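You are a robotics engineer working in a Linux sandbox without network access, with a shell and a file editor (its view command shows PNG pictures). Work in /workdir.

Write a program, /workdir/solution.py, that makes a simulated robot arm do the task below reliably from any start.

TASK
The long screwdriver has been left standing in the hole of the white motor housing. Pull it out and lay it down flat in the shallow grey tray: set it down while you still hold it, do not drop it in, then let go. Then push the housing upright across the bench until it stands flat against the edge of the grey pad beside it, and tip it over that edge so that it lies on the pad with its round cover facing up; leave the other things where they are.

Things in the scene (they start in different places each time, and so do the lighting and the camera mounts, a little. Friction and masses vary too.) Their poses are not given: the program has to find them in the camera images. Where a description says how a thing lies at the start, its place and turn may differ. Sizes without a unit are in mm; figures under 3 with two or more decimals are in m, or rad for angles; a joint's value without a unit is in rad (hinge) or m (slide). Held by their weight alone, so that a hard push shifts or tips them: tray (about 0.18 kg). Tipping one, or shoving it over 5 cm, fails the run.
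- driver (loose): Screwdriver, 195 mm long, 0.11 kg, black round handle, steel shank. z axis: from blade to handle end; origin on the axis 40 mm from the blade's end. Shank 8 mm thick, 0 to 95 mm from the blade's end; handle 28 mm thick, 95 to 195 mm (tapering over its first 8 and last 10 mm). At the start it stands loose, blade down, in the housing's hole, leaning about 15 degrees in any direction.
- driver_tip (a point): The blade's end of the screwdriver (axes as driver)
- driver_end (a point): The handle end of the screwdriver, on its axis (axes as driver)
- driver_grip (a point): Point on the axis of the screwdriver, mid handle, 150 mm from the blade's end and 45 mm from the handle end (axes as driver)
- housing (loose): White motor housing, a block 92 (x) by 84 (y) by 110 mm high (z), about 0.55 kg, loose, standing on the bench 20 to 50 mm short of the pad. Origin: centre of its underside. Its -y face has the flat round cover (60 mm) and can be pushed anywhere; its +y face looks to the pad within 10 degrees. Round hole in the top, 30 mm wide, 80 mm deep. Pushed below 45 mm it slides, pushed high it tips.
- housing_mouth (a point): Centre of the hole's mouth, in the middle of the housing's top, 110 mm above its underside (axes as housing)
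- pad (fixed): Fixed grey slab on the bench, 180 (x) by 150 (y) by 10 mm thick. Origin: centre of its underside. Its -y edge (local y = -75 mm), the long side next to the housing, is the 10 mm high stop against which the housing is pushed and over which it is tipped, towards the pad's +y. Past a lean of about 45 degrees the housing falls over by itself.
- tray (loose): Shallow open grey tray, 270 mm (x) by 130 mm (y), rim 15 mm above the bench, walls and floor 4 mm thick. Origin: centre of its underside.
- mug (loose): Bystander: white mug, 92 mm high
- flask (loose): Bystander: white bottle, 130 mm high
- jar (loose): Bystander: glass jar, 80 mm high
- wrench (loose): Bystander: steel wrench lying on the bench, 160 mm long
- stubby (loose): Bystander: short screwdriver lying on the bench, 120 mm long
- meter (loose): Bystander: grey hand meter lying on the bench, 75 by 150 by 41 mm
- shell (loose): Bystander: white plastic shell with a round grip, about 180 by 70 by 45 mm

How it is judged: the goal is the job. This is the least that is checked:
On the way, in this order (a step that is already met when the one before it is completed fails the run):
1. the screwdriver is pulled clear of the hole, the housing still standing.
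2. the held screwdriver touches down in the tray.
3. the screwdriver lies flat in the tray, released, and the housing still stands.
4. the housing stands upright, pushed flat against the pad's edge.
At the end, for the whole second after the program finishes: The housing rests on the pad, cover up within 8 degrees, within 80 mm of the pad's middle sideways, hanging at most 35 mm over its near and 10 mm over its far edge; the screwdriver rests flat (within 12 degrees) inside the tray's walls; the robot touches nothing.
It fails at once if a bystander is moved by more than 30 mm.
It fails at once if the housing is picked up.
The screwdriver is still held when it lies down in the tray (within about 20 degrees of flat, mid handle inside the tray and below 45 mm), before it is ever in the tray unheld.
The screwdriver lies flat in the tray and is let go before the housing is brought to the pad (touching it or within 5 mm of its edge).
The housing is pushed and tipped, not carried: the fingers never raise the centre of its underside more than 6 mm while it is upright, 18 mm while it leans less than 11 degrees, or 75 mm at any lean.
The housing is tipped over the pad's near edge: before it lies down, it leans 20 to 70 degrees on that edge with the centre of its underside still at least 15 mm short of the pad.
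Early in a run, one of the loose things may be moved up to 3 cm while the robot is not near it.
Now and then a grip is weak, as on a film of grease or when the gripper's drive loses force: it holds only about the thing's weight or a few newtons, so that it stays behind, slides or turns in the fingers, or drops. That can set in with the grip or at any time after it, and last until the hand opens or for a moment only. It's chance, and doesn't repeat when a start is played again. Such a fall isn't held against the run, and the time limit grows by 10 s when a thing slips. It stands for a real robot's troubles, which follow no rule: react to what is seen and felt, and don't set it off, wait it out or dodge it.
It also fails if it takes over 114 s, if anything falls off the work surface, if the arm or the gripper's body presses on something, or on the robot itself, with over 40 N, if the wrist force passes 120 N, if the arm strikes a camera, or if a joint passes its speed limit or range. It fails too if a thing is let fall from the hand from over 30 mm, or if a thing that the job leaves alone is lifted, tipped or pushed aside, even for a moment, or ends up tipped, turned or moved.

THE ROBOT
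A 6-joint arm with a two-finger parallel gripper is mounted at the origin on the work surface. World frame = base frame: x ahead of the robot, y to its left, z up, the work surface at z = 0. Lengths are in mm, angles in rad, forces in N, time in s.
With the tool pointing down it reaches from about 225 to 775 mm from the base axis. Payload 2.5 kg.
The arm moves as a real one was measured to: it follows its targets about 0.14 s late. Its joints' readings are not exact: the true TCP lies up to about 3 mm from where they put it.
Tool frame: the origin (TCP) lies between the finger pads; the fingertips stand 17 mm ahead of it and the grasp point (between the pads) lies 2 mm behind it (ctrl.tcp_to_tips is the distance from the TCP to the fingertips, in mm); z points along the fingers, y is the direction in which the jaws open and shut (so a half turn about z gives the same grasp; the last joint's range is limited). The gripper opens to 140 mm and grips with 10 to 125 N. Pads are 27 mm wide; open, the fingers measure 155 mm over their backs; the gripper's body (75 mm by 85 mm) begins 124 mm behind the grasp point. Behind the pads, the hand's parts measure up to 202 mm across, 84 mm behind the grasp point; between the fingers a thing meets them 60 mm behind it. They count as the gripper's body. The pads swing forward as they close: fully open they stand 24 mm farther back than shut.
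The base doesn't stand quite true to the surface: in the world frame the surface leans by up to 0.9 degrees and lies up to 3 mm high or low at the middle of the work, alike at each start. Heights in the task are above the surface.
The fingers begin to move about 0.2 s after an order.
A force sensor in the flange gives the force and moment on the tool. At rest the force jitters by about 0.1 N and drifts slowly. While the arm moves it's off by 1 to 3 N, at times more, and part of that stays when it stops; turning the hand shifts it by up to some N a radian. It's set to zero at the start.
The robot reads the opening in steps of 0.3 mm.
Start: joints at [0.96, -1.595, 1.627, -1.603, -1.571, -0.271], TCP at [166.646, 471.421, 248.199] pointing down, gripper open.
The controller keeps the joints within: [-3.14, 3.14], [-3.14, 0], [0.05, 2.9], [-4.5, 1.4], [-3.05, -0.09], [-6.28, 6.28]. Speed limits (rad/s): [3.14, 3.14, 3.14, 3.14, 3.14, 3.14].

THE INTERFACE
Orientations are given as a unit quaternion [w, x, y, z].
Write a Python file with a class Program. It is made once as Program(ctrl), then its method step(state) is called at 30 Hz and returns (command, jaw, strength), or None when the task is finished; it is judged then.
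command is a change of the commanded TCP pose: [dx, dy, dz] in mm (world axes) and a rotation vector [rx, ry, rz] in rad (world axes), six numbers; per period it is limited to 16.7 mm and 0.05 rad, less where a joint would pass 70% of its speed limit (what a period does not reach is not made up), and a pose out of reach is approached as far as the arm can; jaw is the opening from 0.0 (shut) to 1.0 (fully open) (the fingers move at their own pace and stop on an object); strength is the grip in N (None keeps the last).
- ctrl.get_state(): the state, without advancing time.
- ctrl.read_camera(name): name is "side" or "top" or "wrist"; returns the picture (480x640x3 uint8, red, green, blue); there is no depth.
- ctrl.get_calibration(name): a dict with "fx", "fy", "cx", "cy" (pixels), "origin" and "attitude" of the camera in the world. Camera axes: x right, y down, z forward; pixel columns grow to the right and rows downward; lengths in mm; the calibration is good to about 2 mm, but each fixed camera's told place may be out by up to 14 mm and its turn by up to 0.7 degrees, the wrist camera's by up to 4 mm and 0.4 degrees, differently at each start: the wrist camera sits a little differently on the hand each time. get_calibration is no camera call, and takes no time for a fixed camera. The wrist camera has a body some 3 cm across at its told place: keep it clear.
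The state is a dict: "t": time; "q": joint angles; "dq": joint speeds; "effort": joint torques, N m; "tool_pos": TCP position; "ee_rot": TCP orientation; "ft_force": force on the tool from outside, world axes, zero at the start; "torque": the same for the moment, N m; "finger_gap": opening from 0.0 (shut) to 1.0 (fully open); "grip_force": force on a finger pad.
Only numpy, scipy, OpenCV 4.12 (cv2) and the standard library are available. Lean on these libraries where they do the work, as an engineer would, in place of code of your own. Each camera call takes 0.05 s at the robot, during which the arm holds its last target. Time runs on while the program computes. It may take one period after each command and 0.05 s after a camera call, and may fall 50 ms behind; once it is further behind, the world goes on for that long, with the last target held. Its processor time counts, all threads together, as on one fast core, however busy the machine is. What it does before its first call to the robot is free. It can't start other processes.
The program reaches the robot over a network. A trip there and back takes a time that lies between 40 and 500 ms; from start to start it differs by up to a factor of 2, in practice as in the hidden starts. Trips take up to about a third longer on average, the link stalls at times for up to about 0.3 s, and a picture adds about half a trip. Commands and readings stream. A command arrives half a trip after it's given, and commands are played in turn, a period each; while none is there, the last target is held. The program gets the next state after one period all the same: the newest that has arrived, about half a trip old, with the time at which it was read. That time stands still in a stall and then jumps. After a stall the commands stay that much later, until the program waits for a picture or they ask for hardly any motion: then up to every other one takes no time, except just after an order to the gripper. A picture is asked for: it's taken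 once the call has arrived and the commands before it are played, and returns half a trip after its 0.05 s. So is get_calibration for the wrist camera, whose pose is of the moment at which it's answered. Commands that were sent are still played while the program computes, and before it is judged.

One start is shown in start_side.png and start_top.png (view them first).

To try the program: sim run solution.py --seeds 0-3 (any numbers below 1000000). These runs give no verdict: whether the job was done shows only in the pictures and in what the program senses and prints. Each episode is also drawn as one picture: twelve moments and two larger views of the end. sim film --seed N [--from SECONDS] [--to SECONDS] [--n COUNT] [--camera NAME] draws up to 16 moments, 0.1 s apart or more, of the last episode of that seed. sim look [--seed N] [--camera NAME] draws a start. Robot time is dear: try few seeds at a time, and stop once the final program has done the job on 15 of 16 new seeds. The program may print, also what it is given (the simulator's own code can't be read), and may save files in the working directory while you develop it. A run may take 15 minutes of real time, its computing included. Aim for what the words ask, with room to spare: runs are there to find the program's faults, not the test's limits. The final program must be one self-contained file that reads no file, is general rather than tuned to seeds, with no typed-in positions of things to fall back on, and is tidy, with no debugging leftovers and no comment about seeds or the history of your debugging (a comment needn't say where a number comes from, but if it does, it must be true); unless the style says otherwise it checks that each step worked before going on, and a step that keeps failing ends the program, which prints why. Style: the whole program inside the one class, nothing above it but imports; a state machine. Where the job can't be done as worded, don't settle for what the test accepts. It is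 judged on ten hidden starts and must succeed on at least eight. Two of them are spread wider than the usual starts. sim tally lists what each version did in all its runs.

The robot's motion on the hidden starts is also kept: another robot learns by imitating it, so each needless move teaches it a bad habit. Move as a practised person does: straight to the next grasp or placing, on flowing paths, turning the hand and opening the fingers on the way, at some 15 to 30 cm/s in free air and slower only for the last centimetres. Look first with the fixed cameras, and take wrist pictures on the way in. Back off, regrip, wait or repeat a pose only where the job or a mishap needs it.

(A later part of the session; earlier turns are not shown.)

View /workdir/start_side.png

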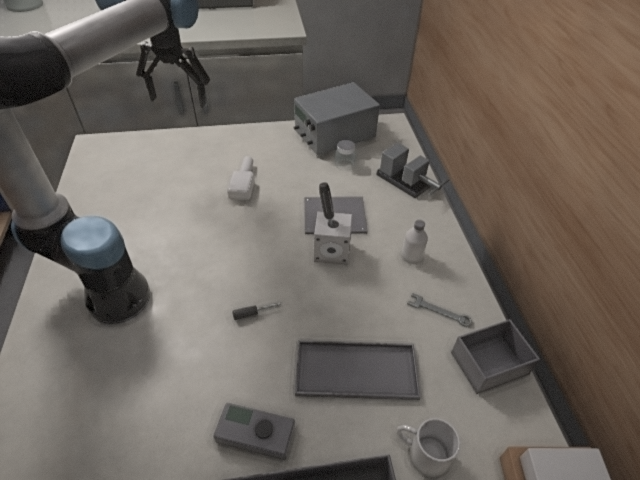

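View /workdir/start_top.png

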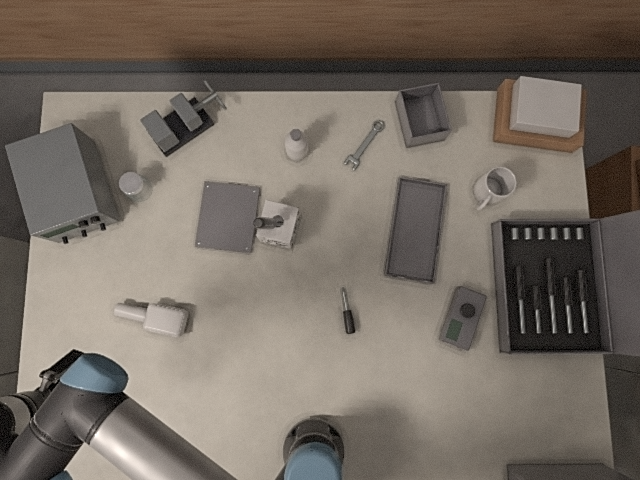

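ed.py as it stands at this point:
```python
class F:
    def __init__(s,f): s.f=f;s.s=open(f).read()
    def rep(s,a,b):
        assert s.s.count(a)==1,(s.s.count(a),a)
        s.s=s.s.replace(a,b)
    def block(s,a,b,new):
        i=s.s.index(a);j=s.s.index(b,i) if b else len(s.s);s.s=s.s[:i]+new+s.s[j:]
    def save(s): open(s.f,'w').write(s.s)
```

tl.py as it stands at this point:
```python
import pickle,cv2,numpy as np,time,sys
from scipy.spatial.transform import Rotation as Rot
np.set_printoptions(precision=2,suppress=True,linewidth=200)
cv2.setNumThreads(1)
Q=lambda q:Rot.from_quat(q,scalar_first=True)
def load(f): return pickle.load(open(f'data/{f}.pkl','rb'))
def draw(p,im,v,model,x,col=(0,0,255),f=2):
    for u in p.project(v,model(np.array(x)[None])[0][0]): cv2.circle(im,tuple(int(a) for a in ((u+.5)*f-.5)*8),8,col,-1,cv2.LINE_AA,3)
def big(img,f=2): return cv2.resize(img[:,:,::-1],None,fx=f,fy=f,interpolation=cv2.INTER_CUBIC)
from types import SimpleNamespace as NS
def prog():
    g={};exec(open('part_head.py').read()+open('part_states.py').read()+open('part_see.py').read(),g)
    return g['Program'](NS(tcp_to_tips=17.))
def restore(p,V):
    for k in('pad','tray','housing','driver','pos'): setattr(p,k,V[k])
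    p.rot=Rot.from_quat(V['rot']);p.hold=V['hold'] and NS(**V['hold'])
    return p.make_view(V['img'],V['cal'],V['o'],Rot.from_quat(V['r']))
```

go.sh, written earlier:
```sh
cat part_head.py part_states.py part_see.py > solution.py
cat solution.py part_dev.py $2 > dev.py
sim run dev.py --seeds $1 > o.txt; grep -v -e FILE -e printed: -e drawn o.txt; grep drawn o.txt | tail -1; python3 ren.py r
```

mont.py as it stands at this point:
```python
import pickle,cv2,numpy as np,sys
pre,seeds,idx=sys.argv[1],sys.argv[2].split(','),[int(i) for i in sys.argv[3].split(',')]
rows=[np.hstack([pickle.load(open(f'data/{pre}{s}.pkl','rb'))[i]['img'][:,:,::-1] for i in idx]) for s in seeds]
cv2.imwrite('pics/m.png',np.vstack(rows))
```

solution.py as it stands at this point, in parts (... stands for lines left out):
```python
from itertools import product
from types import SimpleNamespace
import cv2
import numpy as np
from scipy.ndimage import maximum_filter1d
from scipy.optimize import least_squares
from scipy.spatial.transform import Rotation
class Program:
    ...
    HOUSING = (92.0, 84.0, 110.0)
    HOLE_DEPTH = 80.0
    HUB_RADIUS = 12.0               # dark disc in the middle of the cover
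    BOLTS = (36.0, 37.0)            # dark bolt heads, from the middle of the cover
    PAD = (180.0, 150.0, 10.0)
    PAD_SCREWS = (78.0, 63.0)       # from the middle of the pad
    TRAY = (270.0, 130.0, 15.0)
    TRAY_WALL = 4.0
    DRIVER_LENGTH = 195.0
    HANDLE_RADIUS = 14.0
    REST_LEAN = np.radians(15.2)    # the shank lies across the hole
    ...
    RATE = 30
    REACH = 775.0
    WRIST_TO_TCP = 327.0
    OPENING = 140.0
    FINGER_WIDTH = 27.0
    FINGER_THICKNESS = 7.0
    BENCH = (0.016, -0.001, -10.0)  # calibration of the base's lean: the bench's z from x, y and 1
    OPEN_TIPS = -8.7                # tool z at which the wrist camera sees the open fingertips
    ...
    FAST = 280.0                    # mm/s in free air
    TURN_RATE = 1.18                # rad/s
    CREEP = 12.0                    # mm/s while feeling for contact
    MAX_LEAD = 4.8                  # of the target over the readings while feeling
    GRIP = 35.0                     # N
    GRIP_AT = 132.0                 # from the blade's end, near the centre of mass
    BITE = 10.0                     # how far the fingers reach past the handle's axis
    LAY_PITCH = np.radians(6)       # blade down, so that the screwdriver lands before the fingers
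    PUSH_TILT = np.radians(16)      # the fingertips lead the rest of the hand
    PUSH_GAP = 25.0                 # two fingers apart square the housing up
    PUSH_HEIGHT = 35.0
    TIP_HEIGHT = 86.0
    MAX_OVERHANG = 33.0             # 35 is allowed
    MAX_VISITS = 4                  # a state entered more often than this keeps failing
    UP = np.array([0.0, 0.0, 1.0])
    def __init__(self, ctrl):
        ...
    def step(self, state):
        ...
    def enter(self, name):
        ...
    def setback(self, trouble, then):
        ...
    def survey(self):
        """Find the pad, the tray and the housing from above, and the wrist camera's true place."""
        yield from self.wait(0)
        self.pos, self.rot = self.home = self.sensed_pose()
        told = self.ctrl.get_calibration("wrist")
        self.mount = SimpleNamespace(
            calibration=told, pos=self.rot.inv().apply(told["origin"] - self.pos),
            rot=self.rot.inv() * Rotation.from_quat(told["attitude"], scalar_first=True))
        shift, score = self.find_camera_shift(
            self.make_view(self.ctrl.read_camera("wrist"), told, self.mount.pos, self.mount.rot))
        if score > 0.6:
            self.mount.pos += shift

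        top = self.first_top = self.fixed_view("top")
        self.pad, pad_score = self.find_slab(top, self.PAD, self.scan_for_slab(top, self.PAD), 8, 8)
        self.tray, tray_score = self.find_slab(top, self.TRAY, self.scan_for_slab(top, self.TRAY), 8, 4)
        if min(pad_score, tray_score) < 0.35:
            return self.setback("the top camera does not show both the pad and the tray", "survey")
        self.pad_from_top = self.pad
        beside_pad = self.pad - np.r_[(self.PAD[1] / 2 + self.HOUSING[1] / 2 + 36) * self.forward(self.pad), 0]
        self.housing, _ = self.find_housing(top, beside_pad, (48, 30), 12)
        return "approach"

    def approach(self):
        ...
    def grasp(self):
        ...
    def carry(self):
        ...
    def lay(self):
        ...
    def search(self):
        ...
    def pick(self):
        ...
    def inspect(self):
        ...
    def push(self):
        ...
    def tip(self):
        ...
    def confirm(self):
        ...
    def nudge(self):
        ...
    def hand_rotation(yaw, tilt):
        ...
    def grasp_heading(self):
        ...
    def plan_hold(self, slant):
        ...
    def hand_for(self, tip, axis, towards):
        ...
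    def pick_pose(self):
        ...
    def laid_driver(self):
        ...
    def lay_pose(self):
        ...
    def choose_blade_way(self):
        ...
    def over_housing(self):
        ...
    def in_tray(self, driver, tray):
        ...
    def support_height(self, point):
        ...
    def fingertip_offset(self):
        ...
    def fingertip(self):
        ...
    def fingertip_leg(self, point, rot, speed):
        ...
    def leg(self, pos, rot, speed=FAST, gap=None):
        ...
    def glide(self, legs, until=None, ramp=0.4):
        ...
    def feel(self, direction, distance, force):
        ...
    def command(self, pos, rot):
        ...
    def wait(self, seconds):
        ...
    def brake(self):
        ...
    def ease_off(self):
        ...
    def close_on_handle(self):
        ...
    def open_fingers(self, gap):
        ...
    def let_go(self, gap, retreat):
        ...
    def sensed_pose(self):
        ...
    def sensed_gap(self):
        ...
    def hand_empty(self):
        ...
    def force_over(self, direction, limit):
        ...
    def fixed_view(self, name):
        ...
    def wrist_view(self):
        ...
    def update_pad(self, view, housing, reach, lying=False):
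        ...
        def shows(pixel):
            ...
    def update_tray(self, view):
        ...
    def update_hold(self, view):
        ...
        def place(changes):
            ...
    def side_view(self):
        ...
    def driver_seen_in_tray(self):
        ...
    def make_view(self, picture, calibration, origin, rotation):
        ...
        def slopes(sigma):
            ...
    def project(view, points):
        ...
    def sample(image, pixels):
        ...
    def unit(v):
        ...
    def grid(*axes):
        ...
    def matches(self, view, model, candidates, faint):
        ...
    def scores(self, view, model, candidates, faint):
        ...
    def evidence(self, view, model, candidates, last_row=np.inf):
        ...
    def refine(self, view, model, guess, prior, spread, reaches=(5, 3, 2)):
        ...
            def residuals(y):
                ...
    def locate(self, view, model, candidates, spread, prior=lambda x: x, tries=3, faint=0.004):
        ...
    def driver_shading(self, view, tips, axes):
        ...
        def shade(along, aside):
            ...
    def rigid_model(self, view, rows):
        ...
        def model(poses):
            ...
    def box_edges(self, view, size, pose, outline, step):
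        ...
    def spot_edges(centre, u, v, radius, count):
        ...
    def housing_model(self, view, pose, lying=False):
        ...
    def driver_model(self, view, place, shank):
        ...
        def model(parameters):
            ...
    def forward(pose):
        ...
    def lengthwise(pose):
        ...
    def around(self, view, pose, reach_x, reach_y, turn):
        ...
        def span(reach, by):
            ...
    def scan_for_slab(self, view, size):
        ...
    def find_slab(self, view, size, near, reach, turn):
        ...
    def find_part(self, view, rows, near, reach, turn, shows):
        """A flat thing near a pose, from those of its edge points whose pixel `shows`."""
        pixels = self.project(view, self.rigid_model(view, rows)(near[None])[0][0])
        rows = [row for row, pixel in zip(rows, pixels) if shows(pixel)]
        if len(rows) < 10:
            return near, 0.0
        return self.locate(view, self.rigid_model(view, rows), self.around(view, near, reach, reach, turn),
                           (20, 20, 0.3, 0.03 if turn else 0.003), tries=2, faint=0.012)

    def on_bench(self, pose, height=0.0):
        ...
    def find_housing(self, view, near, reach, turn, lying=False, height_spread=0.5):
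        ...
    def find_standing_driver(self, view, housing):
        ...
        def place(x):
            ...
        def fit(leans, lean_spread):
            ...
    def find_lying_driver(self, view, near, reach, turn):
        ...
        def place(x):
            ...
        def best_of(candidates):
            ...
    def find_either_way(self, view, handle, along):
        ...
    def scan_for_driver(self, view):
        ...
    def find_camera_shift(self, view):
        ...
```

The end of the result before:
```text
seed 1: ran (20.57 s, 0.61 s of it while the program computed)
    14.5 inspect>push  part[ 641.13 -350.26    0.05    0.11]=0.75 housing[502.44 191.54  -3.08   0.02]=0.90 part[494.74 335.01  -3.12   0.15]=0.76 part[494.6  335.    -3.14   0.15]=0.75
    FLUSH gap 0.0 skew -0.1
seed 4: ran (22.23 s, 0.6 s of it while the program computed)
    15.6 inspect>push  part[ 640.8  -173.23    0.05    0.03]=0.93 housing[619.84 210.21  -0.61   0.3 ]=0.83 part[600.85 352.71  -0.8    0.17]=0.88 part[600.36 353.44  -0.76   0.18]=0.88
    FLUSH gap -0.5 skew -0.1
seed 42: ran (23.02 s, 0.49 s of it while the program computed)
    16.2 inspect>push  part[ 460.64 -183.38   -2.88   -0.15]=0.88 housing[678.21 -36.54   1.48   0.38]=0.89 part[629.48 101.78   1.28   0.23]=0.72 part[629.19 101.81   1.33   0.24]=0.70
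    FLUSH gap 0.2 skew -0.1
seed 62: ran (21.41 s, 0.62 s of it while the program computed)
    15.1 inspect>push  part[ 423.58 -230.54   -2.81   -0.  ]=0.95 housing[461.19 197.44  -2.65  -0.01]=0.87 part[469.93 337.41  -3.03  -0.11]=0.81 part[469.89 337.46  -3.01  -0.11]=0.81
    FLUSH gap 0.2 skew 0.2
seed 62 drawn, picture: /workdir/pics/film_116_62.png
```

```bash
cd /workdir; sed -i 's/0.03 if turn else 0.003/0.1 if turn else 0.003/' part_see.py; cat part_head.py part_states.py part_see.py > solution.py; awk 'length>120{print FILENAME": "FNR}' solution.py; sed -n '/def tip(/,/def confirm/p' solution.py; cat part_see.py
```

```text
solution.py: 302
solution.py: 896
solution.py: 914
    def tip(self):
        """Push high on the cover face, following its arc about the pad's edge past the balance point."""
        ahead, depth, rot = self.forward(self.pad), self.HOUSING[1], self.rot
        edge = self.housing[:3] + depth / 2 * ahead + self.PAD[2] * self.UP
        arm = (self.TIP_HEIGHT - self.PAD[2]) * self.UP - depth * ahead
        arc = edge + Rotation.from_rotvec(np.outer(np.radians(np.arange(0, 43, 7)), np.cross(self.UP, ahead))).apply(arm)
        arc[:, 2] += 0.12 * (arc[:, 2] - arc[0, 2])     # a little steeper, so that friction lifts and does not bind
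        legs = [self.fingertip_leg(self.fingertip() - 7 * ahead, rot, 40),
                self.fingertip_leg(arc[0] - 8 * ahead - 6 * self.UP, rot, 200)]
        # A brisk finish leaves its foot less time to skid back from the pad as it falls.
        legs += [self.fingertip_leg(point, rot, min(110 + 50 * k, 300))
                 for k, point in enumerate([*arc, arc[-1] + 55 * ahead])]
        jammed = yield from self.glide(legs, ramp=0.25, until=lambda: (
            self.sensed["tool_pos"][2] > arc[0, 2] and self.sensed["ft_force"] @ -ahead > 30))
        if jammed:
            yield from self.glide([self.fingertip_leg(arc[0] - 15 * ahead, rot, 60)])
            return self.setback("the housing jammed instead of tipping", "inspect")
        return "confirm"

    def confirm(self):
    # ------------------------------------------------------------------ pictures

    def make_view(self, picture, calibration, origin, rotation):
        """A picture with its camera and its brightness slopes at two scales."""
        grey = cv2.cvtColor(picture, cv2.COLOR_RGB2GRAY).astype(np.float32)
        level = cv2.blur(grey, (15, 15)) + 15

        def slopes(sigma):
            smooth = cv2.GaussianBlur(grey, (0, 0), sigma)
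            return cv2.merge([cv2.Sobel(smooth, -1, 1, 0, scale=0.125) / level,
                              cv2.Sobel(smooth, -1, 0, 1, scale=0.125) / level])

        return SimpleNamespace(
            grey=grey, fine=slopes(0.9), coarse=slopes(1.6),
            origin=np.array(origin, float), R=rotation.as_matrix(),
            f=np.array([calibration["fx"], calibration["fy"]]),
            c=np.array([calibration["cx"], calibration["cy"]]))

    @staticmethod
    def project(view, points):
        local = (points - view.origin) @ view.R
        return local[..., :2] / np.maximum(local[..., 2:], 1.0) * view.f + view.c

    @staticmethod
    def sample(image, pixels):
        return cv2.remap(image, pixels.astype(np.float32), None, cv2.INTER_LINEAR)

    @staticmethod
    def unit(v):
        return v / (np.sqrt(np.einsum("...i,...i", v, v))[..., None] + 1e-9)

    @staticmethod
    def grid(*axes):
        return np.stack(np.meshgrid(*axes, indexing="ij"), -1).reshape(-1, len(axes))

    # A model maps rows of parameters to points on a thing's edges, the outward
    # normals of the planes through those edges and the camera, and for each
    # point whether the thing is known to be darker than what lies outside it.

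    def matches(self, view, model, candidates, faint):
        """For each candidate's points, their pixels and how well an edge of the picture fits there (up to 1)."""
        points, normals, dark = model(candidates)
        pixels = self.project(view, points)
        slope = self.sample(view.coarse, pixels)
        across = np.einsum("...i,...i", slope, self.unit(normals @ view.R[:, :2]))
        match = across * np.where(dark, np.abs(across), across)
        return pixels, match / (np.einsum("...i,...i", slope, slope) + faint ** 2)

    def scores(self, view, model, candidates, faint):
        """For each candidate, the share of the model that lies on edges of the picture."""
        return np.concatenate([self.matches(view, model, rows, faint)[1].mean(1)
                               for rows in np.array_split(candidates, 1 + len(candidates) // 400)])

    def evidence(self, view, model, candidates, last_row=np.inf):
        """For each candidate, the length of outline seen above `last_row`, less what is missed there."""
        pixels, match = self.matches(view, model, candidates, 0.012)
        spacing = np.pad(np.linalg.norm(np.diff(pixels, axis=1), axis=2), ((0, 0), (1, 1)), mode="edge")
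        length = np.minimum(np.minimum(spacing[:, 1:], spacing[:, :-1]), 15)
        return (length * (pixels[..., 1] < last_row) * (match - 0.3)).sum(1)

    def refine(self, view, model, guess, prior, spread, reaches=(5, 3, 2)):
        """Pull a model onto the nearest edges; `prior` and `spread` hold what the picture leaves open."""
        x, spread = np.array(guess, float), np.array(spread, float)
        for reach in reaches:
            points, normals, dark = model(x[None])
            pixels, normals = self.project(view, points[0]), self.unit(normals[0] @ view.R[:, :2])
            steps = np.arange(-reach, reach + 0.1, 0.25)
            slope = self.sample(view.fine, pixels[:, None] + steps[:, None] * normals[:, None])
            across = np.einsum("nsi,ni->ns", slope, normals)
            across = np.where(dark[:, None], across, np.abs(across))
            peaks = (across == maximum_filter1d(across, 5, axis=1)) & (across > 0)
            peaks[:, [0, -1]] = False
            merit = peaks * np.sqrt(np.abs(across)) * np.exp(-0.5 * (steps / reach) ** 2)
            edges = pixels + steps[merit.argmax(1), None] * normals
            weight = np.tanh(merit.max(1) ** 2 / 0.012)

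            def residuals(y):
                miss = ((self.project(view, model(y[None])[0][0]) - edges) * normals).sum(1)
                robust = np.sign(miss) * np.sqrt(np.log1p((miss / 0.7) ** 2))
                return np.r_[weight * robust, (y - prior) / spread]

            x = least_squares(residuals, x, x_scale=spread, method="lm", ftol=1e-3, xtol=1e-3).x
        return x

    def locate(self, view, model, candidates, spread, prior=lambda x: x, tries=3, faint=0.004):
        """Refine the best few candidates; return the best result and its score."""
        best = candidates[np.argsort(-self.scores(view, model, candidates, faint))[:tries]]
        fits = np.array([self.refine(view, model, x, prior(x), spread) for x in best])
        scores = self.scores(view, model, fits, faint)
        return fits[scores.argmax()], scores.max()

    def driver_shading(self, view, tips, axes):
        """For each pose, how black the handle is and how much the shank shines (up to 1); shadows do not shine."""
        tips, axes = tips[:, None], axes[:, None]
        across = self.unit(np.cross(axes, tips - view.origin))

        def shade(along, aside):
            spots = self.grid(along, aside)
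            pixels = self.project(view, tips + spots[:, :1] * axes + spots[:, 1:] * across)
            return np.log(self.sample(view.grey, pixels) + 10).reshape(len(tips), len(along), len(aside))

        along = np.linspace(105, 185, 6)
        handle = np.maximum(shade(along, [-11, -7, -3]).min(2), shade(along, [3, 7, 11]).min(2))
        around = np.minimum(shade(along, [-30, -19]).max(2), shade(along, [19, 30]).max(2))
        black = np.tanh((around - handle) / 0.25)
        along = np.linspace(10, 85, 6)
        beside = np.maximum(shade(along, [-6, -4]).min(2), shade(along, [4, 6]).min(2))
        shine = np.tanh((shade(along, [-2, 0, 2]).max(2) - beside) / 0.15)
        return black.mean(1), shine.mean(1)

    # -------------------------------------------------------------------- models

    def rigid_model(self, view, rows):
        """Model with parameters x, y, z, yaw, from rows of point, tangent, outward direction, dark."""
        rows = np.array([np.r_[p, t, d, dark] for p, t, d, dark in rows], float)

        def model(poses):
            turn = Rotation.from_euler("z", poses[:, 3:]).as_matrix().transpose(0, 2, 1)
            points = rows[:, :3] @ turn + poses[:, None, :3]
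            normals = np.cross(rows[:, 3:6] @ turn, points - view.origin)
            side = np.sign(np.einsum("...i,...i", normals, rows[:, 6:9] @ turn))
            return points, normals * side[..., None], rows[:, 9] > 0

        return model

    def box_edges(self, view, size, pose, outline, step):
        """The edges of a box that face the camera, or only its outline (as a dark thing)."""
        size, axes = np.array(size, float), np.eye(3)
        centre = axes[2] * size[2] / 2
        eye = Rotation.from_euler("z", -pose[3]).apply(view.origin - pose[:3]) - centre
        rows = []
        for along, (i, j) in enumerate([(1, 2), (0, 2), (0, 1)]):
            count = int(size[along] / step * np.sqrt(1 - self.unit(eye)[along] ** 2) + 0.5)
            for a, b in product((-1, 1), repeat=2):
                faces = int(a * eye[i] > size[i] / 2) + int(b * eye[j] > size[j] / 2)
                if faces == 1 or (faces == 2 and not outline):
                    outward = a * axes[i] + b * axes[j]
                    rows += [(centre + (outward / 2 + s * axes[along]) * size, axes[along], outward, outline)
                             for s in (np.arange(count) + 0.5) / max(count, 1) - 0.5]
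        return rows

    @staticmethod
    def spot_edges(centre, u, v, radius, count):
        """The rim of a dark round spot in the plane of u and v."""
        u, v = np.array(u), np.array(v)
        angles = np.arange(count) * 2 * np.pi / count
        return [(centre + radius * (c * u + s * v), c * v - s * u, c * u + s * v, True)
                for c, s in zip(np.cos(angles), np.sin(angles))]

    def housing_model(self, view, pose, lying=False):
        """The housing, standing or lying with its cover up."""
        width, depth, height = self.HOUSING
        X, Y, Z = np.eye(3)
        if lying:
            rows = self.box_edges(view, (width, height, depth), pose, False, 12)
            cover, up, cover_seen = depth * Z, Y, True
        else:
            rows = self.box_edges(view, self.HOUSING, pose, False, 12)
            rows += self.spot_edges(height * Z, X, Y, 15, 12)
            cover, up = height / 2 * Z - depth / 2 * Y, Z
            cover_seen = self.unit(pose[:3] + cover - view.origin) @ self.forward(pose) > 0.3
        if cover_seen:
            rows += self.spot_edges(cover, X, up, self.HUB_RADIUS, 8)
            for a, b in product((-1, 1), repeat=2):
                rows += self.spot_edges(cover + a * self.BOLTS[0] * X + b * self.BOLTS[1] * up, X, up, 4.5, 4)
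        return self.rigid_model(view, rows)

    def driver_model(self, view, place, shank):
        """The screwdriver's outline; `place` maps parameters to its blade end and its axis.

        `shank` is the number of points on each side of the shank.
        """
        sides = np.r_[np.linspace(106, 182, 9), np.linspace(3, 90, shank)]
        radii = np.where(sides > 95, self.HANDLE_RADIUS, 4.0)[:, None]
        angles = np.radians([-60, -30, -10, 0, 10, 30, 60])[:, None]
        dark = np.r_[sides > 95, sides > 95, np.ones(2 * len(angles)), np.zeros(3 if shank else 0)] > 0

        def model(parameters):
            tip, axis = (v[:, None] for v in place(parameters))
            across = self.unit(np.cross(axis, tip - view.origin))
            points = [tip + sides[:, None] * axis + sign * radii * across for sign in (1, -1)]
            normals = [np.repeat(sign * across, len(sides), 1) for sign in (1, -1)]
            for end, radius, shoulder in ((95, 9.0, 103), (195, 11.0, 185)):
                ray = self.unit(tip + end * axis - view.origin)
                out = np.cos(angles) * np.cross(ray, across) * np.sign(end - shoulder) + np.sin(angles) * across
                axial = (out * axis).sum(-1, keepdims=True)
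                radial = self.unit(out - axial * axis)
                end_shows = (end - shoulder) * axial > (self.HANDLE_RADIUS - radius) * np.sqrt(np.abs(1 - axial ** 2))
                points.append(tip + np.where(end_shows, end * axis + radius * radial,
                                             shoulder * axis + self.HANDLE_RADIUS * radial))
                normals.append(out)
            if shank:
                points.append(tip + np.array([[-3], [0], [3]]) * across)
                normals.append(np.repeat(np.cross(across, self.unit(tip - view.origin)), 3, 1))
            return np.concatenate(points, 1), np.concatenate(normals, 1), dark

        return model

    # ---------------------------------------------------------------- perception

    @staticmethod
    def forward(pose):
        """The +y axis of a thing with pose x, y, z, yaw."""
        return np.array([-np.sin(pose[3]), np.cos(pose[3]), 0.0])

    @staticmethod
    def lengthwise(pose):
        """The +x axis of a thing with pose x, y, z, yaw."""
        return np.array([np.cos(pose[3]), np.sin(pose[3]), 0.0])

    def around(self, view, pose, reach_x, reach_y, turn):
        """Poses a few pixels apart about `pose`, laid out in its own axes (`turn` in degrees)."""
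        def span(reach, by):
            return np.arange(-(reach // by), reach // by + 1) * by
        step = min(4.0, 3.3 * np.linalg.norm(pose[:3] - view.origin) / view.f[0])
        dx, dy, yaw = self.grid(span(reach_x, step), span(reach_y, step), np.radians(span(turn, 3.9))).T
        return pose + np.c_[np.outer(dx, self.lengthwise(pose)) + np.outer(dy, self.forward(pose)), yaw]

    def scan_for_slab(self, view, size):
        """Search the arm's whole reach for a plain dark rectangle of the given size."""
        cell, cells = 4.0, 260
        a, b = (int(round(s / 2 / cell)) for s in size[:2])
        shade = np.log(cv2.GaussianBlur(view.grey, (0, 0), 1.2) + 10)
        camera = np.array([[view.f[0], 0, view.c[0]], [0, view.f[1], view.c[1]], [0, 0, 1]]) @ view.R.T
        best, pose = -np.inf, None
        for yaw in np.radians(np.arange(-60, 61, 4)):
            ex, ey = cell * Rotation.from_euler("z", yaw).as_matrix().T[:2]
            corner = np.array([self.REACH / 2, 0, size[2]]) - (ex + ey) * cells / 2
            flat = cv2.warpPerspective(shade, camera @ np.c_[ex, ey, corner - view.origin], (cells, cells),
                                       flags=cv2.INTER_LINEAR | cv2.WARP_INVERSE_MAP, borderMode=cv2.BORDER_REPLICATE)
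            dx, dy = (np.tanh((np.roll(flat, -2, k) - np.roll(flat, 2, k)) / 0.15) for k in (1, 0))
            ends, flanks = cv2.blur(dx, (1, 2 * b - 1)), cv2.blur(dy, (2 * a - 1, 1))
            sides = np.array([np.roll(ends, -a, 1), -np.roll(ends, a, 1),
                              np.roll(flanks, -b, 0), -np.roll(flanks, b, 0)])
            score = 0.7 * sides.mean(0) + 0.3 * sides.min(0) - cv2.blur(dx * dx + dy * dy, (2 * a - 11, 2 * b - 11))
            _, peak, _, (i, j) = cv2.minMaxLoc(score)
            if peak > best:
                best, pose = peak, np.r_[(corner + i * ex + j * ey)[:2], 0.0, yaw]
        return pose

    def find_slab(self, view, size, near, reach, turn):
        """The pad or the tray, near a pose, by its dark outline."""
        return self.find_part(view, self.box_edges(view, size, near, True, 12), near, reach, turn, lambda pixel: True)

    def find_part(self, view, rows, near, reach, turn, shows):
        """A flat thing near a pose, from those of its edge points whose pixel `shows`."""
        pixels = self.project(view, self.rigid_model(view, rows)(near[None])[0][0])
        rows = [row for row, pixel in zip(rows, pixels) if shows(pixel)]
        if len(rows) < 10:
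            return near, 0.0
        return self.locate(view, self.rigid_model(view, rows), self.around(view, near, reach, reach, turn),
                           (20, 20, 0.3, 0.1 if turn else 0.003), tries=2, faint=0.012)

    def on_bench(self, pose, height=0.0):
        """`pose` put at a height above the bench, which is not quite level in the robot's frame."""
        return np.r_[pose[:2], np.dot(self.BENCH, [*pose[:2], 1]) + height, pose[3:]]

    def find_housing(self, view, near, reach, turn, lying=False, height_spread=0.5):
        """The housing, near a pose."""
        height = self.PAD[2] if lying else 0.0
        near = self.on_bench(near, height)
        return self.locate(view, self.housing_model(view, near, lying), self.around(view, near, *reach, turn),
                           (20, 20, height_spread, 0.2), lambda x: self.on_bench(x, height))

    def find_standing_driver(self, view, housing):
        """The screwdriver in the housing's hole: (blade end, axis) and the score."""
        middle = housing[:3] + [0, 0, self.HOUSING[2] - self.HOLE_DEPTH / 2]

        def place(x):
            lean, heading = x[:, :1], np.c_[np.cos(x[:, 1]), np.sin(x[:, 1])]
            axis = np.c_[np.sin(lean) * heading, np.cos(lean)]
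            return middle + x[:, 2:] - axis * self.HOLE_DEPTH / 2 / np.cos(lean), axis

        def fit(leans, lean_spread):
            x, score = self.locate(view, self.driver_model(view, place, 0),
                                   self.grid(leans, np.radians(np.arange(0, 360, 4)), [0], [0], [0]),
                                   (lean_spread, 0.5, 1.0, 1.0, 1.5), tries=2, faint=0.012)
            tips, axes = place(x[None])
            return (tips[0], axes[0]), (score + self.driver_shading(view, tips, axes)[0][0]) / 2

        resting = fit([self.REST_LEAN], 0.003)
        if resting[1] < 0.75:
            steeper = fit(np.radians([3, 9]), 0.05)
            if steeper[1] > resting[1] + 0.08:
                return steeper
        return resting

    def find_lying_driver(self, view, near, reach, turn):
        """The screwdriver lying close to `near`: (blade end, axis) and the score."""
        grip = near[0] + self.GRIP_AT * near[1]
        pose = self.on_bench(np.r_[grip, np.arctan2(near[1][1], near[1][0])], self.support_height(grip) + self.HANDLE_RADIUS)

        def place(x):
            axis = np.c_[np.cos(x[:, 3]), np.sin(x[:, 3]), np.zeros(len(x))]
            return x[:, :3] - self.GRIP_AT * axis, axis

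        def best_of(candidates):
            black, shine = self.driver_shading(view, *place(candidates))
            outline = self.scores(view, self.driver_model(view, place, 0), candidates, 0.012)
            scores = 0.35 * outline + 0.4 * black + 0.25 * shine
            return candidates[scores.argmax()], scores.max()

        pose, _ = best_of(self.around(view, pose, *reach, turn))
        pose, score = best_of((pose + self.around(view, pose, 4, 4, 4)) / 2)
        return tuple(v[0] for v in place(pose[None])), score

    def find_either_way(self, view, handle, along):
        """The lying screwdriver with its handle's middle near a point, whichever way it points."""
        return max((self.find_lying_driver(view, (handle - 145 * axis, axis), (24, 24), 12) for axis in (along, -along)),
                   key=lambda found: found[1])

    def scan_for_driver(self, view):
        """Search the top picture for a handle that was not there at the start."""
        before, now = (np.log(cv2.GaussianBlur(v.grey, (0, 0), 1.5) + 10) for v in (self.first_top, view))
        darker = np.clip(before - now, 0, 0.6)
        darker = cv2.blur(darker, (9, 9)) - cv2.blur(darker, (31, 31))
        found = [(None, 0.0)]
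        for _ in range(6):
            _, peak, _, pixel = cv2.minMaxLoc(darker)
            if peak < 0.08:
                break
            _, _, patch, _ = cv2.floodFill(darker.copy(), None, pixel, 0, peak / 2, peak, cv2.FLOODFILL_FIXED_RANGE)
            pixels = np.argwhere(patch[1:-1, 1:-1])[:, ::-1]
            darker[cv2.dilate(patch[1:-1, 1:-1], np.ones((9, 9))) > 0] = 0
            rays = np.c_[(pixels - view.c) / view.f, np.ones(len(pixels))] @ view.R.T
            for level in (0, self.HOUSING[2]):
                points = view.origin + rays * ((level + self.HANDLE_RADIUS - view.origin[2]) / rays[:, 2:])
                middle = points.mean(0)
                if level and self.support_height(middle) < level / 2:
                    continue
                along = np.linalg.svd(points - middle, full_matrices=False)[2][0]
                found.append(self.find_either_way(view, middle, along))
        return max(found, key=lambda item: item[1])

    def find_camera_shift(self, view):
        """How far the wrist camera sits from its told place, from the open fingers in a view in tool axes."""
        X, Y, Z = np.eye(3)
        half = self.FINGER_WIDTH / 2
        rows = []
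        for side in (-1, 1):
            inner = side * self.OPENING / 2 * Y + self.OPEN_TIPS * Z
            rows += [(inner + x * X, X, -side * Y, True) for x in np.linspace(2 - half, half - 2, 10)]
            rows += [(inner - half * X - z * Z, Z, -X, True) for z in np.linspace(4, 40, 8)]
            rows += [(inner + half * X + side * y * Y, Y, Z, True) for y in (2, 3, 4, 5)]
            rows += [(inner + half * X + side * self.FINGER_THICKNESS * Y - z * Z, Z, side * Y, True)
                     for z in np.linspace(4, 30, 6)]
        steps = np.arange(-6, 7, 2.0)
        x, score = self.locate(view, self.rigid_model(view, rows), self.grid(steps, steps, steps, [0]),
                               (4, 4, 4, 0.004), lambda x: np.zeros(4), faint=0.012)
        return -x[:3], score
```

```bash
cd /workdir; python3 - <<'E'
from ed import F
f=F('part_states.py')
f.rep("        arc = edge + Rotation.from_rotvec(np.outer(np.radians(np.arange(0, 43, 7)), np.cross(self.UP, ahead))).apply(arm)","        leans = np.radians(np.arange(0, 43, 7))\n        arc = edge + Rotation.from_rotvec(np.outer(leans, np.cross(self.UP, ahead))).apply(arm)")
f.rep("        yield from self.wait(0)\n","        yield from ()       # the arm stays still\n")
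f.save()
f=F('part_see.py')
f.rep("        pose = self.on_bench(np.r_[grip, np.arctan2(near[1][1], near[1][0])], self.support_height(grip) + self.HANDLE_RADIUS)","        pose = self.on_bench(np.r_[grip, np.arctan2(near[1][1], near[1][0])],\n                             self.support_height(grip) + self.HANDLE_RADIUS)")
f.rep("        return max((self.find_lying_driver(view, (handle - 145 * axis, axis), (24, 24), 12) for axis in (along, -along)),\n                   key=lambda found: found[1])","        ways = [self.find_lying_driver(view, (handle - 145 * axis, axis), (24, 24), 12) for axis in (along, -along)]\n        return max(ways, key=lambda found: found[1])")
f.save()
E
cat part_head.py part_states.py part_see.py > solution.py; sim run solution.py --seeds 100-107 | tee f1.txt | grep -v printed
```

```text
seed 100: ran (22.37 s, 0.57 s of it while the program computed)
  peaks (forces smoothed over 0.04 s; joint_speed as a share of its limit): {'wrist_N': 24.37, 'joint_speed': 0.46}
    The housing lies 19 mm from the pad's middle and 30.0 mm over its near edge.
    Done: the screwdriver lies in the tray and the housing on the pad.
seed 101: ran (25.15 s, 0.45 s of it while the program computed)
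  peaks (forces smoothed over 0.04 s; joint_speed as a share of its limit): {'wrist_N': 24.15, 'joint_speed': 0.31}
    The housing lies -11 mm from the pad's middle and 31.4 mm over its near edge.
    Done: the screwdriver lies in the tray and the housing on the pad.
seed 102: ran (21.64 s, 0.49 s of it while the program computed)
  peaks (forces smoothed over 0.04 s; joint_speed as a share of its limit): {'wrist_N': 25.34, 'joint_speed': 0.33}
    The housing lies 0 mm from the pad's middle and 30.8 mm over its near edge.
    Done: the screwdriver lies in the tray and the housing on the pad.
seed 103: ran (23.32 s, 0.58 s of it while the program computed)
  peaks (forces smoothed over 0.04 s; joint_speed as a share of its limit): {'wrist_N': 20.38, 'joint_speed': 0.38}
    The housing lies -1 mm from the pad's middle and 31.3 mm over its near edge.
    Done: the screwdriver lies in the tray and the housing on the pad.
seed 104: ran (22.73 s, 0.54 s of it while the program computed)
  peaks (forces smoothed over 0.04 s; joint_speed as a share of its limit): {'wrist_N': 24.18, 'joint_speed': 0.29}
    The housing lies -9 mm from the pad's middle and 31.6 mm over its near edge.
    Done: the screwdriver lies in the tray and the housing on the pad.
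seed 105: ran (22.72 s, 0.53 s of it while the program computed)
  peaks (forces smoothed over 0.04 s; joint_speed as a share of its limit): {'wrist_N': 22.44, 'joint_speed': 0.52}
    The housing lies -15 mm from the pad's middle and 29.2 mm over its near edge.
    Done: the screwdriver lies in the tray and the housing on the pad.
seed 106: ran (21.55 s, 0.43 s of it while the program computed)
  peaks (forces smoothed over 0.04 s; joint_speed as a share of its limit): {'wrist_N': 25.35, 'joint_speed': 0.35}
    The housing lies 15 mm from the pad's middle and 31.3 mm over its near edge.
    Done: the screwdriver lies in the tray and the housing on the pad.
seed 107: ran (22.19 s, 0.58 s of it while the program computed)
  peaks (forces smoothed over 0.04 s; joint_speed as a share of its limit): {'wrist_N': 19.17, 'joint_speed': 0.57}
    The housing lies -17 mm from the pad's middle and 31.3 mm over its near edge.
    Done: the screwdriver lies in the tray and the housing on the pad.
seed 100 drawn, picture: /workdir/pics/film_124_100.png
seed 101 drawn, picture: /workdir/pics/film_124_101.png
seed 102 drawn, picture: /workdir/pics/film_124_102.png
seed 103 drawn, picture: /workdir/pics/film_124_103.png
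seed 104 drawn, picture: /workdir/pics/film_124_104.png
seed 105 drawn, picture: /workdir/pics/film_124_105.png
seed 106 drawn, picture: /workdir/pics/film_124_106.png
seed 107 drawn, picture: /workdir/pics/film_124_107.png
8 run
```

```bash
cd /workdir; sim run solution.py --seeds 108-115 | tee f2.txt | grep -v -e printed -e drawn; sim tally | tail -3; python3 - <<'E'
import cv2,glob,numpy as np
ims=[]
for s in range(100,116):
    im=cv2.imread(sorted(glob.glob(f'pics/film_*_{s}.png'))[-1])
    t=np.hstack([cv2.resize(im[675:,150:450],(200,300)),cv2.resize(im[450:675,900:],(400,300))]);cv2.putText(t,str(s),(3,290),0,.7,(0,255,255),2);ims.append(t)
cv2.imwrite('pics/m.png',np.vstack([np.hstack(ims[i:i+4]) for i in range(0,16,4)]))
E
```

View /workdir/pics/m.png

```text
seed 108: ran (22.57 s, 0.45 s of it while the program computed)
  peaks (forces smoothed over 0.04 s; joint_speed as a share of its limit): {'wrist_N': 28.47, 'joint_speed': 0.35}
    The housing lies 11 mm from the pad's middle and 30.4 mm over its near edge.
    Done: the screwdriver lies in the tray and the housing on the pad.
seed 109: ran (25.15 s, 0.52 s of it while the program computed)
  peaks (forces smoothed over 0.04 s; joint_speed as a share of its limit): {'wrist_N': 18.68, 'joint_speed': 0.35}
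    The housing lies -4 mm from the pad's middle and 32.9 mm over its near edge.
    Done: the screwdriver lies in the tray and the housing on the pad.
seed 110: ran (24.11 s, 0.52 s of it while the program computed)
  peaks (forces smoothed over 0.04 s; joint_speed as a share of its limit): {'wrist_N': 23.08, 'joint_speed': 0.44}
    The housing lies -11 mm from the pad's middle and 32.0 mm over its near edge.
    Done: the screwdriver lies in the tray and the housing on the pad.
seed 111: ran (22.56 s, 0.6 s of it while the program computed)
  peaks (forces smoothed over 0.04 s; joint_speed as a share of its limit): {'wrist_N': 28.71, 'joint_speed': 0.38}
    The housing lies -17 mm from the pad's middle and 31.6 mm over its near edge.
    Done: the screwdriver lies in the tray and the housing on the pad.
seed 112: ran (21.44 s, 0.59 s of it while the program computed)
  peaks (forces smoothed over 0.04 s; joint_speed as a share of its limit): {'wrist_N': 32.32, 'joint_speed': 0.54}
    The housing lies -18 mm from the pad's middle and 30.9 mm over its near edge.
    Done: the screwdriver lies in the tray and the housing on the pad.
seed 113: ran (21.72 s, 0.48 s of it while the program computed)
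  peaks (forces smoothed over 0.04 s; joint_speed as a share of its limit): {'wrist_N': 23.61, 'joint_speed': 0.33}
    The housing lies -4 mm from the pad's middle and 32.1 mm over its near edge.
    Done: the screwdriver lies in the tray and the housing on the pad.
seed 114: ran (21.31 s, 0.6 s of it while the program computed)
  peaks (forces smoothed over 0.04 s; joint_speed as a share of its limit): {'wrist_N': 17.39, 'joint_speed': 0.56}
    The housing lies 3 mm from the pad's middle and 32.3 mm over its near edge.
    Done: the screwdriver lies in the tray and the housing on the pad.
seed 115: ran (22.13 s, 0.43 s of it while the program computed)
  peaks (forces smoothed over 0.04 s; joint_speed as a share of its limit): {'wrist_N': 25.25, 'joint_speed': 0.49}
    The housing lies -10 mm from the pad's middle and 30.3 mm over its near edge.
    Done: the screwdriver lies in the tray and the housing on the pad.
8 run
version 18, dev.py: 6 runs, on seeds 27,36,42,44-45,62; peak wrist force 33 N, highest fall 2 mm, largest shift of a thing to be left alone 0 mm
version 19, dev.py: 4 runs, on seeds 1,4,42,62; peak wrist force 31 N, highest fall 0 mm, largest shift of a thing to be left alone 0 mm
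version 20, solution.py as it stands: 16 runs, on seeds 100-115; peak wrist force 32 N, highest fall 2 mm, largest shift of a thing to be left alone 0 mm
```

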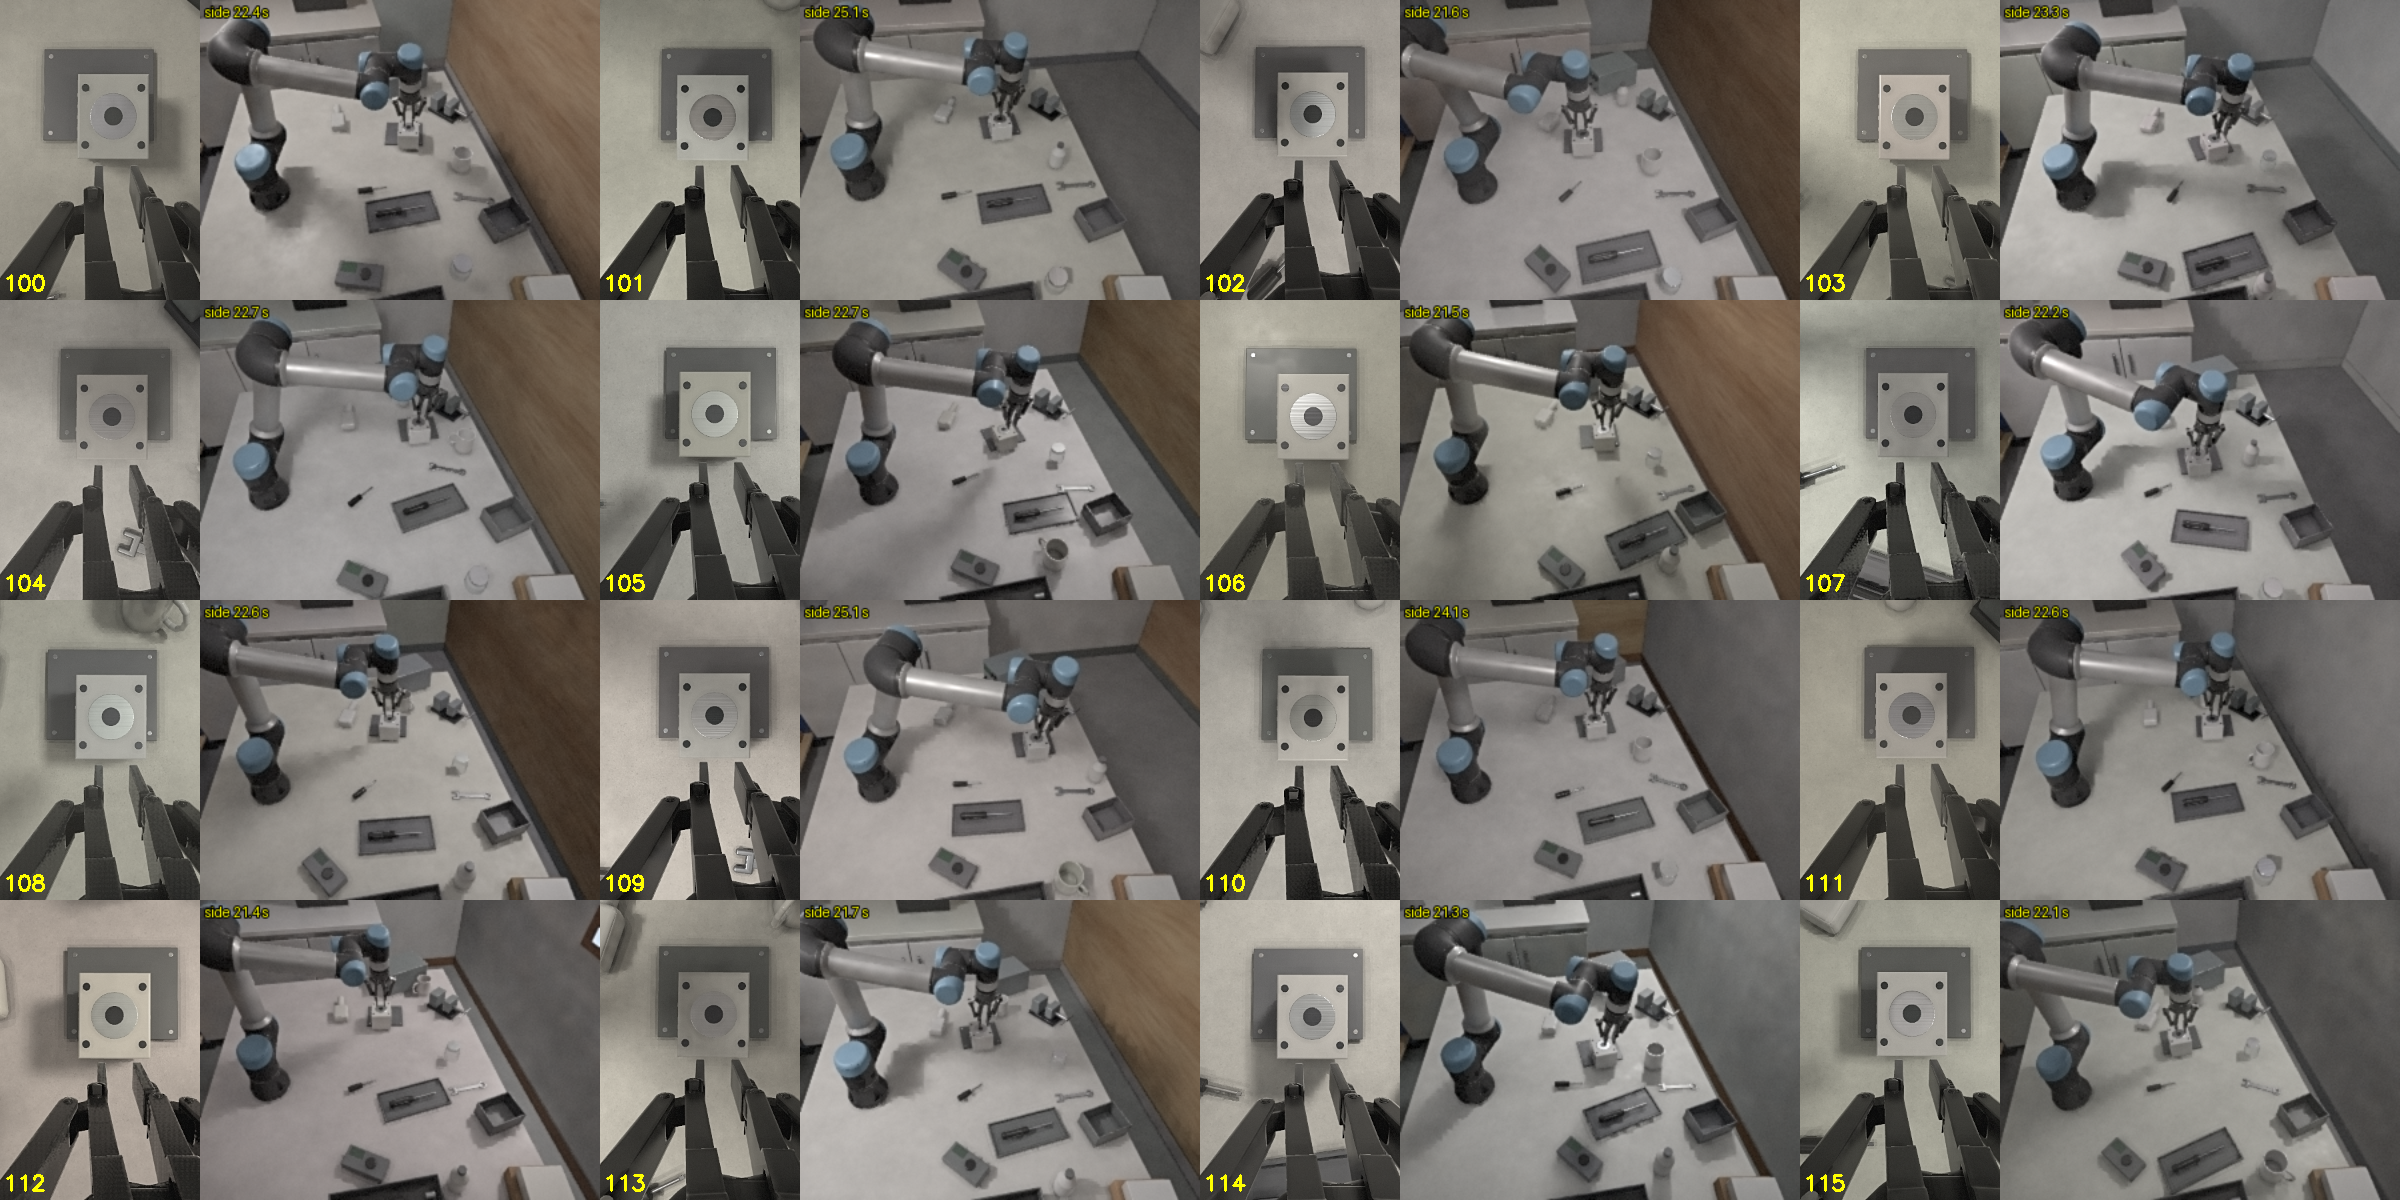

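```bash
cd /workdir; cat > t12.py <<'E'
from tl import *
for s in(12,13):
    p=prog();V=load(f'r{s}')['views'];p.first_top=restore(p,V[1]);p.home=(V[1]['pos'],Rot.from_quat(V[1]['rot']));p.pad_from_top=V[2]['pad']
    S=[W for W in V if W['state']=='search'][0];W=[W for W in V if W['state']=='pick'][0]
    w=restore(p,W);top=restore(p,S);p.fixed_view=lambda n:top
    def wv():
        yield from p.wait(.1);return w
    p.wrist_view=wv;p.running=p.search()
    while not p.visits['carry']:
        if p.step(dict(t=0,tool_pos=p.pos,ft_force=np.zeros(3),finger_gap=max(p.gap,25)/140,grip_force=35)) is None:break
    print(s,{k:v for k,v in p.visits.items() if v},p.pos,p.driver)
E
python3 t12.py; cmp <(cat part_head.py part_states.py part_see.py) solution.py; sim tally; mkdir dev; mv part_*.py f?.py t*.py probe*.py c.py z.py ed.py kin.py s2d.py sweep.py show.py mont.py ren.py go.sh dev.py *.txt data dev/; rm -rf __pycache__; ls; grep -n -i -e seed -e pickle -e 'open(' solution.py
```

```text
12 {'carry': 1, 'pick': 1} [536.61 -81.48  20.5 ] (array([661.44, -38.55,  12.64]), array([-0.95, -0.33,  0.  ]))
13 {'carry': 1, 'pick': 1} [ 472.57 -278.8    23.55] (array([ 340.83, -270.61,   15.69]), array([ 1.  , -0.06,  0.  ]))
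versions 1-8: 58 runs
version 9, dev.py: 1 runs, on seeds 12; peak wrist force 22 N, highest fall 135 mm, largest shift of a thing to be left alone 0 mm
version 10, dev.py: 1 runs, on seeds 13; peak wrist force 31 N, highest fall 139 mm, largest shift of a thing to be left alone 0 mm
version 11, dev.py: 1 runs, on seeds 14; peak wrist force 31 N, highest fall 0 mm, largest shift of a thing to be left alone 0 mm
version 12, dev.py: 1 runs, on seeds 11; peak wrist force 20 N, highest fall 1 mm, largest shift of a thing to be left alone 0 mm
version 13, dev.py: 1 runs, on seeds 14; peak wrist force 30 N, highest fall 0 mm, largest shift of a thing to be left alone 0 mm
version 14, dev.py: 1 runs, on seeds 15; peak wrist force 36 N, highest fall 0 mm, largest shift of a thing to be left alone 0 mm
version 15, dev.py: 1 runs, on seeds 14; peak wrist force 34 N, highest fall 1 mm, largest shift of a thing to be left alone 0 mm
version 16, dev.py: 1 runs, on seeds 5; peak wrist force 24 N, highest fall 2 mm, largest shift of a thing to be left alone 0 mm
version 17, probe.py: 40 runs, on seeds 24-63; peak wrist force 0 N, highest fall 0 mm, largest shift of a thing to be left alone 0 mm
version 18, dev.py: 6 runs, on seeds 27,36,42,44-45,62; peak wrist force 33 N, highest fall 2 mm, largest shift of a thing to be left alone 0 mm
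version 19, dev.py: 4 runs, on seeds 1,4,42,62; peak wrist force 31 N, highest fall 0 mm, largest shift of a thing to be left alone 0 mm
version 20, solution.py as it stands: 16 runs, on seeds 100-115; peak wrist force 32 N, highest fall 2 mm, largest shift of a thing to be left alone 0 mm
dev
pics
solution.py
start_side.png
start_top.png
```

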